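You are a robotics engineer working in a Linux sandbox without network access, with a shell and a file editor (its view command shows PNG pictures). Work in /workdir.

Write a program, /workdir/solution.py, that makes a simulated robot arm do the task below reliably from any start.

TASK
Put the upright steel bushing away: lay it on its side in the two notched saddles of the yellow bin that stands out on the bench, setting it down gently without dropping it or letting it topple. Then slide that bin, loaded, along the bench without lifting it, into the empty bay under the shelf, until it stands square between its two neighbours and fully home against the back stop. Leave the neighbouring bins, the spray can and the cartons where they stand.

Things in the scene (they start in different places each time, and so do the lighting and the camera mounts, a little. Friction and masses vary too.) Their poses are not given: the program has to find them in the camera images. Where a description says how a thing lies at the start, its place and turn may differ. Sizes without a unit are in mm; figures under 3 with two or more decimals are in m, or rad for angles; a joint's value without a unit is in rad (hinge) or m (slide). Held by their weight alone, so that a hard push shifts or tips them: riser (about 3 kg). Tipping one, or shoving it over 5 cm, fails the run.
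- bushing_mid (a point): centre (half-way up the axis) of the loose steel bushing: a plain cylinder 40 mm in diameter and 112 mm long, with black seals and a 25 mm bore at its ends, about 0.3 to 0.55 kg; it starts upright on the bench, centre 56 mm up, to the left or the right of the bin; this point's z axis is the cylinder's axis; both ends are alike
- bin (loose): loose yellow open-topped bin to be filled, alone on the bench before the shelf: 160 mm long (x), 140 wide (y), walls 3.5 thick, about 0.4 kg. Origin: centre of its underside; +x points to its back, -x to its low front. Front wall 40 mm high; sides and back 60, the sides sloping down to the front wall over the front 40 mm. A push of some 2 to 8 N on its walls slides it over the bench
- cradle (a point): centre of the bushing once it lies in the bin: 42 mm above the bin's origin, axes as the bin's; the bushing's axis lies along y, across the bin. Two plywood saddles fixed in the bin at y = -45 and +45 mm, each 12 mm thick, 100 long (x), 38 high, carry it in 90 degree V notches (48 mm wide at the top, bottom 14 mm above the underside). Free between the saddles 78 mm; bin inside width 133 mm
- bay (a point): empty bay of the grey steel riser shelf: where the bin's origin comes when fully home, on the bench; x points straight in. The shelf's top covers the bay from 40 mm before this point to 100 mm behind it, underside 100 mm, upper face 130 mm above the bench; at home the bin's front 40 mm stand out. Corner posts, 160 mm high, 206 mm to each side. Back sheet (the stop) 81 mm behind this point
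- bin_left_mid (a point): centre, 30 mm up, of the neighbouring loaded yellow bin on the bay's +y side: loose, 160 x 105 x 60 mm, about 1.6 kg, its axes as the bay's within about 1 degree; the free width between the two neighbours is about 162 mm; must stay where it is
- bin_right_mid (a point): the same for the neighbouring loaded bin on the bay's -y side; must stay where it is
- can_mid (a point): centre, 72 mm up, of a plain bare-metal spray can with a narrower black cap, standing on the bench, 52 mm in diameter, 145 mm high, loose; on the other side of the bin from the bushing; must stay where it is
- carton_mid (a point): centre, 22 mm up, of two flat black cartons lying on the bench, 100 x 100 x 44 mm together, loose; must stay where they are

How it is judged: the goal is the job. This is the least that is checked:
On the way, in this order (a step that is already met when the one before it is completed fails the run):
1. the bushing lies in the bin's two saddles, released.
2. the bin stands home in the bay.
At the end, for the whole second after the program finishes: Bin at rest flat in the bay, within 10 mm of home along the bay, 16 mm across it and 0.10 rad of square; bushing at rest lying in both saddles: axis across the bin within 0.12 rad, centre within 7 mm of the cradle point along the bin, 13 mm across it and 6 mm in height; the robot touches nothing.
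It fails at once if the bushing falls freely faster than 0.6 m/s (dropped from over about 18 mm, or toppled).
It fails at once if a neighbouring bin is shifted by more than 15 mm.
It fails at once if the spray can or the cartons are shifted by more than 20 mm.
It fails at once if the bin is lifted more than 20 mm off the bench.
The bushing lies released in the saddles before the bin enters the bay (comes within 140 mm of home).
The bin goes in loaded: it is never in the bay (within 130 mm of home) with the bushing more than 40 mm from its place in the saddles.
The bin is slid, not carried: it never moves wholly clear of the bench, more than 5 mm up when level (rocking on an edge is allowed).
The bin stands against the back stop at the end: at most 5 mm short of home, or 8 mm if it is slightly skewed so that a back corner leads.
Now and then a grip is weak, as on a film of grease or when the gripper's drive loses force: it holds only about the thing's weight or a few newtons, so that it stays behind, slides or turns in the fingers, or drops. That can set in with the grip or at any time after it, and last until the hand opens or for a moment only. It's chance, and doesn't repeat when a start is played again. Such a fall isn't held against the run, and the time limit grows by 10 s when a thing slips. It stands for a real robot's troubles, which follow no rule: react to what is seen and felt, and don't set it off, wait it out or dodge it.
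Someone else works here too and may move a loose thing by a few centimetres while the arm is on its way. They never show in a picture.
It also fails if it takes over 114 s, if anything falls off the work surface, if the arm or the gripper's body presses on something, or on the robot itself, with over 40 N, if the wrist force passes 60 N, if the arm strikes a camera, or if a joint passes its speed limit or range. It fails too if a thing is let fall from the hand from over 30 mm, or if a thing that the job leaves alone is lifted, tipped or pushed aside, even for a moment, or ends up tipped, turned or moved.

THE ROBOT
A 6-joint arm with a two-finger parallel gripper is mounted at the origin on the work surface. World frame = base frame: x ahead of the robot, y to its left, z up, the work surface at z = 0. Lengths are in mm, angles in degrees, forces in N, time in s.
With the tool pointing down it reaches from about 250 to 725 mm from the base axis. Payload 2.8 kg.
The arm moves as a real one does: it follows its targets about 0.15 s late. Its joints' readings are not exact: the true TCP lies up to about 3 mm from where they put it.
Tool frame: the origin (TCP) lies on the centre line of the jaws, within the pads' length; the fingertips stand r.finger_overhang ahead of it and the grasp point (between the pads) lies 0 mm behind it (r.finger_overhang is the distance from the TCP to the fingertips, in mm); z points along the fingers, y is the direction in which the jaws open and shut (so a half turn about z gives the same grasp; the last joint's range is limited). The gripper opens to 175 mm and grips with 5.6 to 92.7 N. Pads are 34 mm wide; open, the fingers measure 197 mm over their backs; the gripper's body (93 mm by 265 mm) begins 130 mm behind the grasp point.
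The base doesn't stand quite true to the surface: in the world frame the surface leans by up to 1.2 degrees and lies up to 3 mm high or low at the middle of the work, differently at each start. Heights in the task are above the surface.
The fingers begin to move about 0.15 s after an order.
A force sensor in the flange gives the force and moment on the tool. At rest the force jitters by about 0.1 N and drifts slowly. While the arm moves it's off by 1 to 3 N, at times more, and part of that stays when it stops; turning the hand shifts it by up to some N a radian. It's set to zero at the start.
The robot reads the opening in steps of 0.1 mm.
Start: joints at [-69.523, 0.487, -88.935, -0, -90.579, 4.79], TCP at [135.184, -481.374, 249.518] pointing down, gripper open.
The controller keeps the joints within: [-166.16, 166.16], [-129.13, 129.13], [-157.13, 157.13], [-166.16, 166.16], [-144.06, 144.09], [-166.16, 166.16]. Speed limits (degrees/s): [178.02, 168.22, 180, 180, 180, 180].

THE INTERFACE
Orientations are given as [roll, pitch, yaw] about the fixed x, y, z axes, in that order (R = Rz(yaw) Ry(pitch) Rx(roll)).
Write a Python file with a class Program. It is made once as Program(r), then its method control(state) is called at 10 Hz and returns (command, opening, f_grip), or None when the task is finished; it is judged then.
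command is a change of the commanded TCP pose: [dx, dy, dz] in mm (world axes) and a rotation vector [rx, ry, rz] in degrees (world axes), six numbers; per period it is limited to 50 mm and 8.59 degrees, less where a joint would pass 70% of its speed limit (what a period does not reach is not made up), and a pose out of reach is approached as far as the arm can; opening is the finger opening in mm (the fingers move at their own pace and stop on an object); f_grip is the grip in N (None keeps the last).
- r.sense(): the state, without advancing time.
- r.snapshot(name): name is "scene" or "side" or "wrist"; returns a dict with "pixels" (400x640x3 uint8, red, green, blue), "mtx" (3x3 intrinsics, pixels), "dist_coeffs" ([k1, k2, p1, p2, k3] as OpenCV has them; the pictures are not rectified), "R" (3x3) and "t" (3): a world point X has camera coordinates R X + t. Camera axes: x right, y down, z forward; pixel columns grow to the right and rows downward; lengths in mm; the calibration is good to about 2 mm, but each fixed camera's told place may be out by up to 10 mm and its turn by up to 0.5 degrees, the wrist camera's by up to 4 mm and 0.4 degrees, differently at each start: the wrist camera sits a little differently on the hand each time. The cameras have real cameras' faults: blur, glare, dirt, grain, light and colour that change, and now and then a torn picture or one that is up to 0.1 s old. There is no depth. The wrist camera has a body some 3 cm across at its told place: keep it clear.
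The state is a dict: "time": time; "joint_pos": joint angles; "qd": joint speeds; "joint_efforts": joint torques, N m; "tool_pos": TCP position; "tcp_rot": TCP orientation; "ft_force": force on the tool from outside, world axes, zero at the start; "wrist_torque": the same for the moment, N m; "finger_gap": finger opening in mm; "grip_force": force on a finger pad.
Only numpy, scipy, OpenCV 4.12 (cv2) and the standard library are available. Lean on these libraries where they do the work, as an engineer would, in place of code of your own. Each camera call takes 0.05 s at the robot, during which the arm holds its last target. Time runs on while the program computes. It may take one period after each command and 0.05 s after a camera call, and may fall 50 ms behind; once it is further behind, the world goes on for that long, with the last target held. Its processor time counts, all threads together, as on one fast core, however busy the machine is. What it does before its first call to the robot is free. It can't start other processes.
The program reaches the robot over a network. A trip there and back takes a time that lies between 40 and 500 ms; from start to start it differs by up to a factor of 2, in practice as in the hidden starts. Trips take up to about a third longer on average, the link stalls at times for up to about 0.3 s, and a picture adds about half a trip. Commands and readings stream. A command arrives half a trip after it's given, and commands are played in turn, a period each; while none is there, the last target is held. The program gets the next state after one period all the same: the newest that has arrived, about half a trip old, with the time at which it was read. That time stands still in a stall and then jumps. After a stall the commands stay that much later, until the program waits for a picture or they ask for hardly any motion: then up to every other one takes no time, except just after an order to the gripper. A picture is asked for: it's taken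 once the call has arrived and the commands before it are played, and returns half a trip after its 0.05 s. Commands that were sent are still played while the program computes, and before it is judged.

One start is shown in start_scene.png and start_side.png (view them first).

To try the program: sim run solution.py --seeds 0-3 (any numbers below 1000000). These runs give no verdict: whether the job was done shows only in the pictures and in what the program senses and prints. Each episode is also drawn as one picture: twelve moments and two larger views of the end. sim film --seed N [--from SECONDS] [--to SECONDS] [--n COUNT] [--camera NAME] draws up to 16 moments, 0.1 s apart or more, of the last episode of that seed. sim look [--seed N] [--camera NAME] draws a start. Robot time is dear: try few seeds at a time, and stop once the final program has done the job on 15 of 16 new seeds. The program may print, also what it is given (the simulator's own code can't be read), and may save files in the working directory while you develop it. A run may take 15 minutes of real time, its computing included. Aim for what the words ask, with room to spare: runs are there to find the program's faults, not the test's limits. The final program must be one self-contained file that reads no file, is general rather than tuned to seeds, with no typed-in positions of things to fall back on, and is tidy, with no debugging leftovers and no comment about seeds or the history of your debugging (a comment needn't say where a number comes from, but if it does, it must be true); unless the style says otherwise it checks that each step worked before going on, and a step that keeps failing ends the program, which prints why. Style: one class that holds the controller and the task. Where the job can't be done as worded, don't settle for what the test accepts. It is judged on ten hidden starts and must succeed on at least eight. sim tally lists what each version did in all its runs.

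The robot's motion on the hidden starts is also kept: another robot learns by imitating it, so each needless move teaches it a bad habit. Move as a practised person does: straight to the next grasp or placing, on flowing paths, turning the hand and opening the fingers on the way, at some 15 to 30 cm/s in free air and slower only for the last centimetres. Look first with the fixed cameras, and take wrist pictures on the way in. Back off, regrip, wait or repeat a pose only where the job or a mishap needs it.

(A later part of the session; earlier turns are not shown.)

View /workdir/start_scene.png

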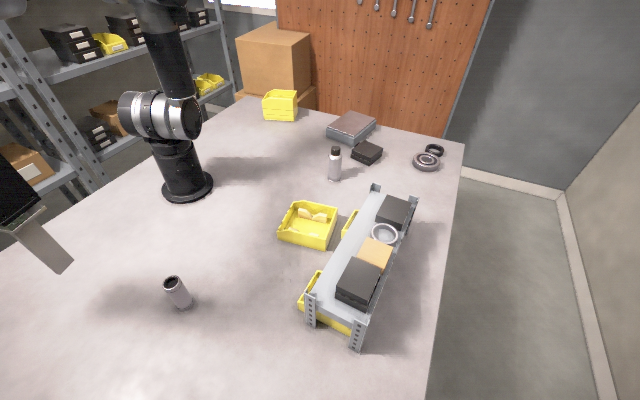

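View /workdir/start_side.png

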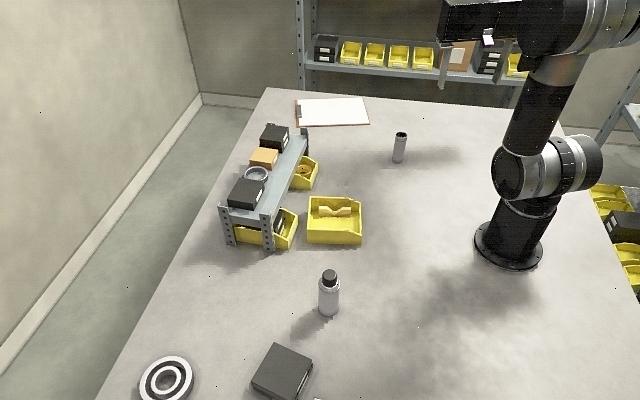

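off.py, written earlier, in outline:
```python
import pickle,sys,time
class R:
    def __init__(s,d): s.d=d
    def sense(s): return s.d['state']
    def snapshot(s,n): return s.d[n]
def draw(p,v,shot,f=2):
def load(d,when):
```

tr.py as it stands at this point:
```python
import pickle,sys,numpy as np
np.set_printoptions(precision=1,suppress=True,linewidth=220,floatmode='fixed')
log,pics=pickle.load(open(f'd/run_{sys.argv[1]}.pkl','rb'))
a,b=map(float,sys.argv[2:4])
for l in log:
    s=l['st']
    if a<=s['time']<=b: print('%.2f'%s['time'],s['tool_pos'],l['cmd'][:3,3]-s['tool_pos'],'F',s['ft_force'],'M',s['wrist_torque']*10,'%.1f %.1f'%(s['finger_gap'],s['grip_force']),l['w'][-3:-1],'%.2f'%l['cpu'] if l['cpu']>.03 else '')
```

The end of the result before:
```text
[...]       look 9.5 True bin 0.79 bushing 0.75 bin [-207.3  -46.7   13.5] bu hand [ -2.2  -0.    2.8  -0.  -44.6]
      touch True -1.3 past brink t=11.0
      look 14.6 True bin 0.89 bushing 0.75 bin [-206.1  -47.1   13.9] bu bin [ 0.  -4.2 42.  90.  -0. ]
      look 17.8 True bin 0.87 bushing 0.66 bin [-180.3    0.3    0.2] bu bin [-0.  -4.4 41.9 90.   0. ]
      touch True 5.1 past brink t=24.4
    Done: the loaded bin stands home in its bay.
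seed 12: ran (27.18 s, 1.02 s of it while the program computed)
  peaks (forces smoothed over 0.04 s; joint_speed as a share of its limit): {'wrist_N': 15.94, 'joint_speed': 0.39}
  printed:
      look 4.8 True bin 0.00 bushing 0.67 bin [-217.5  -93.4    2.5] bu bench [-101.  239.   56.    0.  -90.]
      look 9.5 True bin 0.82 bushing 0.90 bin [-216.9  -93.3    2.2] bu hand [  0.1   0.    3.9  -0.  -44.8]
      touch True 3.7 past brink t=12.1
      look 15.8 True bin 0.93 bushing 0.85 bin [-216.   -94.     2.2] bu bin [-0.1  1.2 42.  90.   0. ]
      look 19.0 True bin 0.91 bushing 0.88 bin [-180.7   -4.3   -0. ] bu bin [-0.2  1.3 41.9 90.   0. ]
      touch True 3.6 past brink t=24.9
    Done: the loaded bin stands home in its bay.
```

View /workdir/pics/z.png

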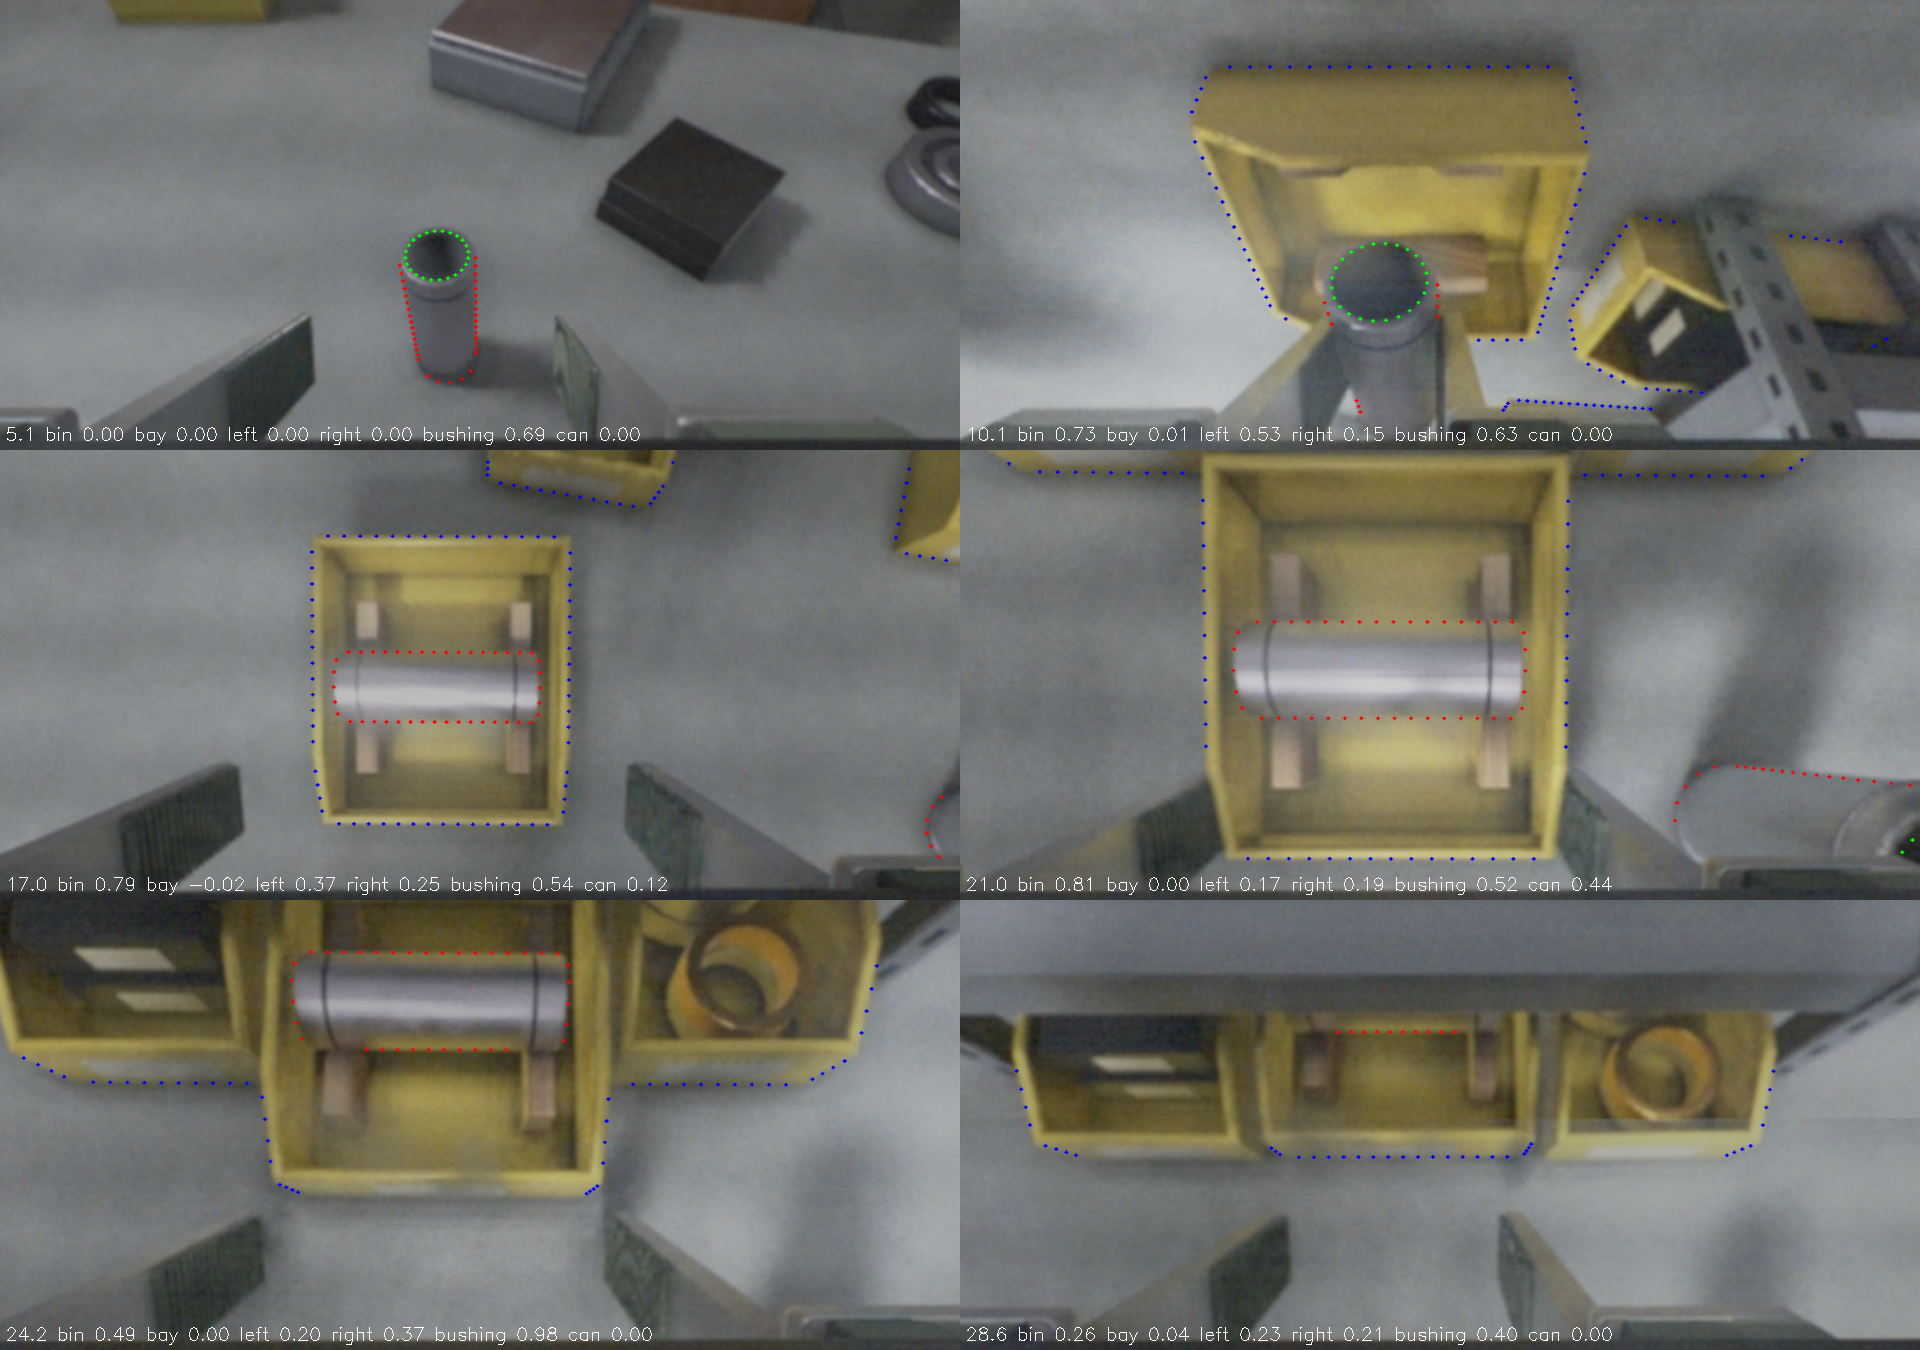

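```bash
cd /workdir; cat > t3.py <<'E'
from off import *
for s,t in ((2,3.1),(3,4.0),(8,3.3),(9,3.4)):
    log,pics=pickle.load(open(f'd/run_{s}.pkl','rb')); p,v=load(pics[2],'before')
    b=p.frame('bushing')[:3,3]
    print(s,[(round(l['st']['time'],2),round(np.linalg.norm(l['st']['tool_pos']-b)),round(np.linalg.norm((l['st']['tool_pos']-b)[:2]))) for l in log if abs(l['st']['time']-t)<.15], 'hand-eye',pics[2]['wm'][:3,3])
o=[]
for s in (9,11):
    log,pics=pickle.load(open(f'd/run_{s}.pkl','rb')); print(pics[2]['wm'][:3,3])
    o.append(np.hstack([draw(*load(d,'after'),d['shot'],3)[250:800,600:1200] for d in pics[2:5]]))
cv2.imwrite('pics/z.png',np.vstack(o))
for s in range(3,13):
    log,pics=pickle.load(open(f'd/run_{s}.pkl','rb')); print(s,pics[2]['wm'][:3,3],[np.abs(d['state']['qd']).max().round(1) for d in pics[2:]])
E
python3 t3.py; python3 tr.py 11 5.5 11.6
```

View /workdir/pics/z.png

```text
2 [(3.03, 200, 173), (3.13, 175, 149), (3.23, 151, 125)] hand-eye [ 66.6 -22.2 230.2]
3 [(3.88, 318, 300), (3.97, 293, 275), (4.08, 263, 245)] hand-eye [ 66.1 -21.5 229.8]
8 [(3.19, 164, 46), (3.28, 144, 45), (3.38, 126, 48)] hand-eye [ 67.  -22.7 230.1]
9 [(3.35, 187, 145), (3.44, 165, 127), (3.55, 140, 108)] hand-eye [ 66.2 -21.9 230. ]
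[ 66.2 -21.9 230. ]
[ 66.7 -21.9 230.4]
3 [ 66.1 -21.5 229.8] [np.float64(0.8), np.float64(0.5), np.float64(0.6), np.float64(1.5)]
4 [ 67.3 -23.1 230.4] [np.float64(0.5), np.float64(0.4), np.float64(0.4), np.float64(0.1)]
5 [ 66.5 -21.8 230.1] [np.float64(0.7), np.float64(0.4), np.float64(0.4), np.float64(0.1), np.float64(0.2), np.float64(0.3)]
6 [ 66.3 -21.6 229.7] [np.float64(0.7), np.float64(0.5), np.float64(0.6), np.float64(0.2), np.float64(0.6), np.float64(0.2)]
7 [ 66.6 -22.1 230.2] [np.float64(0.6), np.float64(0.5), np.float64(0.4), np.float64(0.5)]
8 [ 67.  -22.7 230.1] [np.float64(0.5), np.float64(0.5), np.float64(0.6), np.float64(0.2)]
9 [ 66.2 -21.9 230. ] [np.float64(0.7), np.float64(0.5), np.float64(0.4), np.float64(0.1)]
10 [ 66.9 -21.5 230.3] [np.float64(0.5), np.float64(0.4), np.float64(0.6), np.float64(2.5)]
11 [ 66.7 -21.9 230.4] [np.float64(0.9), np.float64(0.6), np.float64(0.5), np.float64(0.7)]
12 [ 66.7 -22.  230. ] [np.float64(0.7), np.float64(0.6), np.float64(0.5), np.float64(0.6)]
5.53 [473.6 188.6  74.1] [  0.6  22.1 -23.3] F [1.5 0.2 0.4] M [-14.2   0.2  -0.1] 110.0 0.0 ['pick:804', 'move:675'] 
5.62 [473.7 197.1  65.3] [  0.5  13.9 -14.9] F [0.8 0.7 0.1] M [-14.3   0.3  -0.2] 110.0 0.0 ['pick:804', 'move:675'] 
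5.72 [473.7 204.2  57.9] [ 0.5  6.8 -7.5] F [ 0.5 -0.3 -0.1] M [-14.2   0.2  -0.2] 110.0 0.0 ['close:741', 'wait:689'] 
5.81 [473.7 208.2  53.7] [ 0.5  2.8 -3.3] F [ 0.8 -0.2 -0.2] M [-14.1   0.3  -0.0] 110.0 0.0 ['close:741', 'wait:689'] 
5.91 [474.0 210.1  51.7] [ 0.2  0.9 -1.3] F [1.2 0.2 0.2] M [-14.2   0.4  -0.2] 110.0 0.0 ['close:741', 'wait:689'] 
6.02 [474.5 210.4  51.4] [-0.3  0.6 -1.0] F [ 1.0 -0.2  0.4] M [-14.2   0.3  -0.2] 109.7 0.0 ['close:741', 'wait:689'] 
6.12 [474.6 210.4  51.3] [-0.4  0.6 -0.9] F [ 0.9 -0.2  0.5] M [-14.4   0.3  -0.1] 90.5 0.0 ['close:741', 'wait:689'] 
6.20 [474.6 210.4  51.3] [-0.4  0.6 -0.9] F [ 0.6 -0.2  0.7] M [-14.2   0.4  -0.1] 72.3 0.0 ['close:741', 'wait:689'] 
6.31 [474.6 210.4  51.2] [-0.3  0.6 -0.9] F [ 0.7 -0.2  0.6] M [-14.2   0.5  -0.1] 45.1 0.0 ['close:741', 'wait:689'] 
6.42 [474.7 210.5  51.2] [-0.5  0.5 -0.4] F [ 1.2 -0.9  2.9] M [-11.3   0.4  -0.5] 39.6 30.0 ['load_bin:780', 'carry:832'] 
6.52 [474.7 210.6  51.2] [-0.5  0.4  1.6] F [ 1.4 -1.1  4.0] M [-9.7  0.1 -1.0] 39.6 30.0 ['load_bin:780', 'carry:832'] 
6.60 [474.6 210.7  51.1] [-0.5  0.4  6.2] F [ 1.0 -0.6  1.6] M [-13.0   0.0  -0.7] 39.7 15.5 ['load_bin:780', 'carry:832'] 
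6.72 [474.6 210.7  51.1] [-0.5  0.3 13.7] F [ 1.3 -0.6  1.6] M [-13.1  -0.2  -1.0] 39.7 14.9 ['load_bin:780', 'carry:832'] 
6.82 [474.6 210.7  51.1] [-0.5  0.3 23.8] F [ 1.1 -0.2  1.0] M [-13.8  -0.4  -1.1] 39.7 14.9 ['load_bin:780', 'carry:832'] 
6.92 [474.6 210.9  52.2] [-0.6  0.2 34.2] F [ 1.9  0.1 -1.8] M [-17.2  -0.3  -1.0] 39.7 14.9 ['load_bin:780', 'carry:832'] 
7.02 [473.4 211.0  57.0] [ 0.5  0.1 41.4] F [ 0.3 -0.2 -4.2] M [-21.8   0.4  -0.2] 39.6 30.0 ['load_bin:780', 'carry:832'] 
7.12 [472.5 211.1  65.9] [ 1.4 -0.2 44.2] F [ 0.0  0.4 -4.3] M [-21.4   0.7   0.2] 39.6 30.0 ['load_bin:780', 'carry:832'] 
7.22 [473.2 211.0  76.3] [ 0.9 -2.0 44.4] F [ 1.0 -0.0 -4.0] M [-21.1   0.2  -0.3] 39.6 30.0 ['load_bin:780', 'carry:832'] 
7.32 [473.9 211.0  88.7] [ 1.0 -7.0 40.1] F [ 0.4 -0.4 -3.7] M [-20.9   0.2  -0.3] 39.6 30.0 ['load_bin:780', 'carry:832'] 
7.42 [474.1 210.7 101.8] [  2.4 -16.2  31.7] F [ 0.3  0.0 -3.8] M [-20.4   0.2  -0.2] 39.6 30.0 ['load_bin:780', 'carry:832'] 
7.53 [474.1 209.7 113.0] [  4.7 -28.8  21.9] F [ 0.6  0.4 -3.8] M [-20.2   0.3  -0.2] 39.6 30.0 ['load_bin:780', 'carry:832'] 
7.62 [474.4 206.5 122.4] [  7.3 -42.6  11.3] F [ 0.2  0.5 -3.1] M [-19.6   0.2  -0.1] 39.6 30.0 ['load_bin:780', 'carry:832'] 
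7.71 [475.0 201.3 128.3] [  9.9 -55.9   3.1] F [ 0.5  0.7 -3.1] M [-19.1   0.4   0.0] 39.6 30.0 ['load_bin:780', 'carry:832'] 
7.81 [476.1 191.5 132.6] [ 11.9 -64.9  -3.7] F [ 1.4  1.1 -2.6] M [-17.9   0.1  -0.2] 39.6 30.0 ['load_bin:780', 'carry:832'] 
7.92 [476.6 176.9 134.1] [ 14.7 -69.1  -7.9] F [-0.5  1.2 -3.8] M [-15.4   0.7   0.4] 39.6 30.0 ['load_bin:780', 'carry:832'] 
8.03 [479.2 158.8 133.0] [ 15.3 -69.8  -9.3] F [ 0.6  0.9 -2.6] M [-12.8  -0.3  -0.3] 39.6 30.0 ['load_bin:780', 'carry:832'] 
8.12 [481.8 142.2 131.1] [ 15.8 -72.0  -9.9] F [ 0.6  1.5 -2.3] M [-10.0  -0.2  -0.2] 39.6 30.0 ['load_bin:780', 'carry:832'] 
8.22 [485.4 122.1 129.3] [ 15.5 -70.8 -10.7] F [ 1.0  1.7 -2.1] M [-7.5 -0.2 -0.2] 39.6 30.0 ['load_bin:780', 'carry:832'] 
8.31 [488.7 107.7 128.6] [ 15.4 -75.1 -12.6] F [ 1.3  2.9 -2.5] M [-3.3  0.3 -0.2] 39.6 30.0 ['load_bin:780', 'carry:832'] 
8.42 [494.0  87.9 126.4] [ 13.2 -73.7 -12.9] F [ 0.3  2.7 -3.1] M [ 0.0  0.1 -0.3] 39.6 30.0 ['load_bin:780', 'carry:832'] 
8.53 [499.4  68.4 125.1] [ 10.7 -71.0 -13.9] F [ 0.8  3.2 -3.7] M [ 3.8  0.2 -0.1] 39.6 30.0 ['load_bin:780', 'carry:832'] 
8.60 [502.0  54.6 123.3] [ 10.4 -70.5 -13.9] F [ 0.5  3.0 -3.4] M [ 6.5  0.9 -0.1] 39.6 30.0 ['load_bin:780', 'carry:832'] 
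8.72 [505.8  31.4 119.7] [  8.0 -56.4 -11.6] F [ 0.2  4.7 -3.9] M [10.5  1.6 -0.3] 39.6 30.0 ['load_bin:780', 'carry:832'] 
8.82 [508.6  15.2 117.2] [  6.0 -44.9  -9.7] F [ 0.3  4.1 -3.6] M [13.3  2.1 -0.2] 39.6 30.0 ['load_bin:780', 'carry:832'] 
8.92 [511.3  -0.5 114.5] [  3.6 -30.8  -7.3] F [ 0.2  3.9 -4.1] M [16.1  2.5 -0.2] 39.6 30.0 ['load_bin:780', 'carry:832'] 
9.02 [513.4 -13.1 112.2] [  1.6 -18.6  -5.0] F [-0.1  3.7 -5.4] M [18.2  2.9 -0.1] 39.6 30.0 ['load_bin:780', 'carry:832'] 
9.11 [514.8 -21.1 110.8] [  0.2 -10.5  -3.5] F [-0.1  4.1 -5.8] M [19.5  3.4 -0.2] 39.6 30.0 ['lay:841', 'look:1008'] 
9.21 [515.9 -26.4 110.1] [-1.0 -5.1 -4.5] F [ 0.8  4.0 -5.1] M [20.2  3.3 -0.1] 39.6 30.0 ['touch:711', 'move:675'] 0.14
9.72 [515.3 -32.0 108.3] [-0.7  1.0 -8.7] F [ 0.4  5.2 -4.7] M [20.7  3.3 -0.2] 39.6 30.0 ['touch:711', 'move:675'] 
9.81 [515.2 -32.0 108.1] [ -1.1   1.9 -18.8] F [ 0.7  5.0 -4.5] M [20.5  3.2 -0.1] 39.6 30.0 ['touch:711', 'move:675'] 
9.92 [514.9 -32.1 107.5] [ -1.0   2.5 -30.1] F [-0.0  4.9 -4.1] M [20.4  3.1  0.1] 39.6 30.0 ['touch:711', 'move:675'] 
9.99 [514.1 -32.4 105.9] [ -0.2   3.0 -40.5] F [-0.2  4.6 -3.9] M [19.2  3.6 -0.7] 39.6 30.0 ['touch:711', 'move:675'] 
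10.12 [514.3 -31.5  97.3] [ -0.3   2.0 -42.6] F [ 1.2  4.5 -3.6] M [19.9  2.9  0.0] 39.6 30.0 ['touch:711', 'move:675'] 
10.21 [514.0 -30.7  87.3] [  0.0   1.2 -40.4] F [ 0.9  4.2 -4.8] M [20.3  3.0  0.0] 39.6 30.0 ['touch:711', 'move:675'] 
10.31 [513.5 -30.1  75.0] [  0.5   0.7 -32.7] F [ 0.8  4.3 -5.1] M [20.6  3.2 -0.2] 39.6 30.0 ['touch:711', 'move:675'] 
10.41 [513.5 -29.9  63.4] [  0.5   0.4 -23.6] F [ 0.4  4.5 -5.1] M [20.8  3.2 -0.2] 39.6 30.0 ['touch:711', 'move:675'] 
10.50 [513.5 -29.7  54.2] [  0.5   0.2 -15.5] F [ 1.0  4.7 -5.5] M [21.0  3.3 -0.1] 39.6 30.0 ['touch:711', 'move:675'] 
10.61 [513.7 -29.6  46.5] [ 0.4  0.1 -8.3] F [ 0.4  4.8 -5.3] M [21.1  3.3 -0.2] 39.6 30.0 ['touch:711', 'move:675'] 
10.72 [513.9 -29.4  42.3] [ 0.2 -0.1 -4.4] F [ 0.6  4.4 -5.2] M [21.0  3.2 -0.1] 39.6 30.0 ['touch:711', 'move:675'] 
10.79 [514.0 -29.4  40.9] [ 0.1 -0.1 -3.3] F [-0.7  4.5 -3.4] M [16.6  4.7 -2.7] 39.6 30.0 ['touch:711', 'move:675'] 
10.91 [514.2 -29.6  40.4] [-0.2  0.2 -0.0] F [-1.1  5.6  1.1] M [ 9.7  4.2 -3.5] 39.6 30.0 ['touch:1002', 'touch:714'] 
11.02 [514.4 -29.7  40.3] [-0.3  0.3  0.1] F [-2.3  6.2  5.8] M [ 2.9  5.1 -4.7] 39.6 30.0 ['let_go:746', 'wait:689'] 
11.12 [514.5 -29.9  40.3] [-0.4  0.4  0.1] F [-2.2  6.9  7.5] M [ 0.4  4.5 -4.6] 39.6 30.0 ['let_go:746', 'wait:689'] 
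11.22 [514.5 -29.9  40.3] [-0.5  0.4  0.1] F [-2.4  6.7  7.5] M [ 0.9  4.7 -4.6] 39.6 30.0 ['let_go:746', 'wait:689'] 
11.32 [514.5 -29.9  40.3] [-0.5  0.4  0.1] F [-2.0  5.1  5.8] M [ 4.0  5.2 -4.7] 39.9 4.7 ['let_go:746', 'wait:689'] 
11.40 [514.5 -29.8  40.1] [-0.5  0.3  0.6] F [ 0.3  4.3 -1.9] M [14.3  2.5 -0.4] 53.3 0.0 ['load_bin:785', 'travel:684'] 
11.50 [514.6 -29.8  40.2] [-0.5  0.3  2.5] F [ 0.3  4.5 -1.7] M [14.2  2.5 -0.2] 60.9 0.0 ['load_bin:785', 'travel:684']
```

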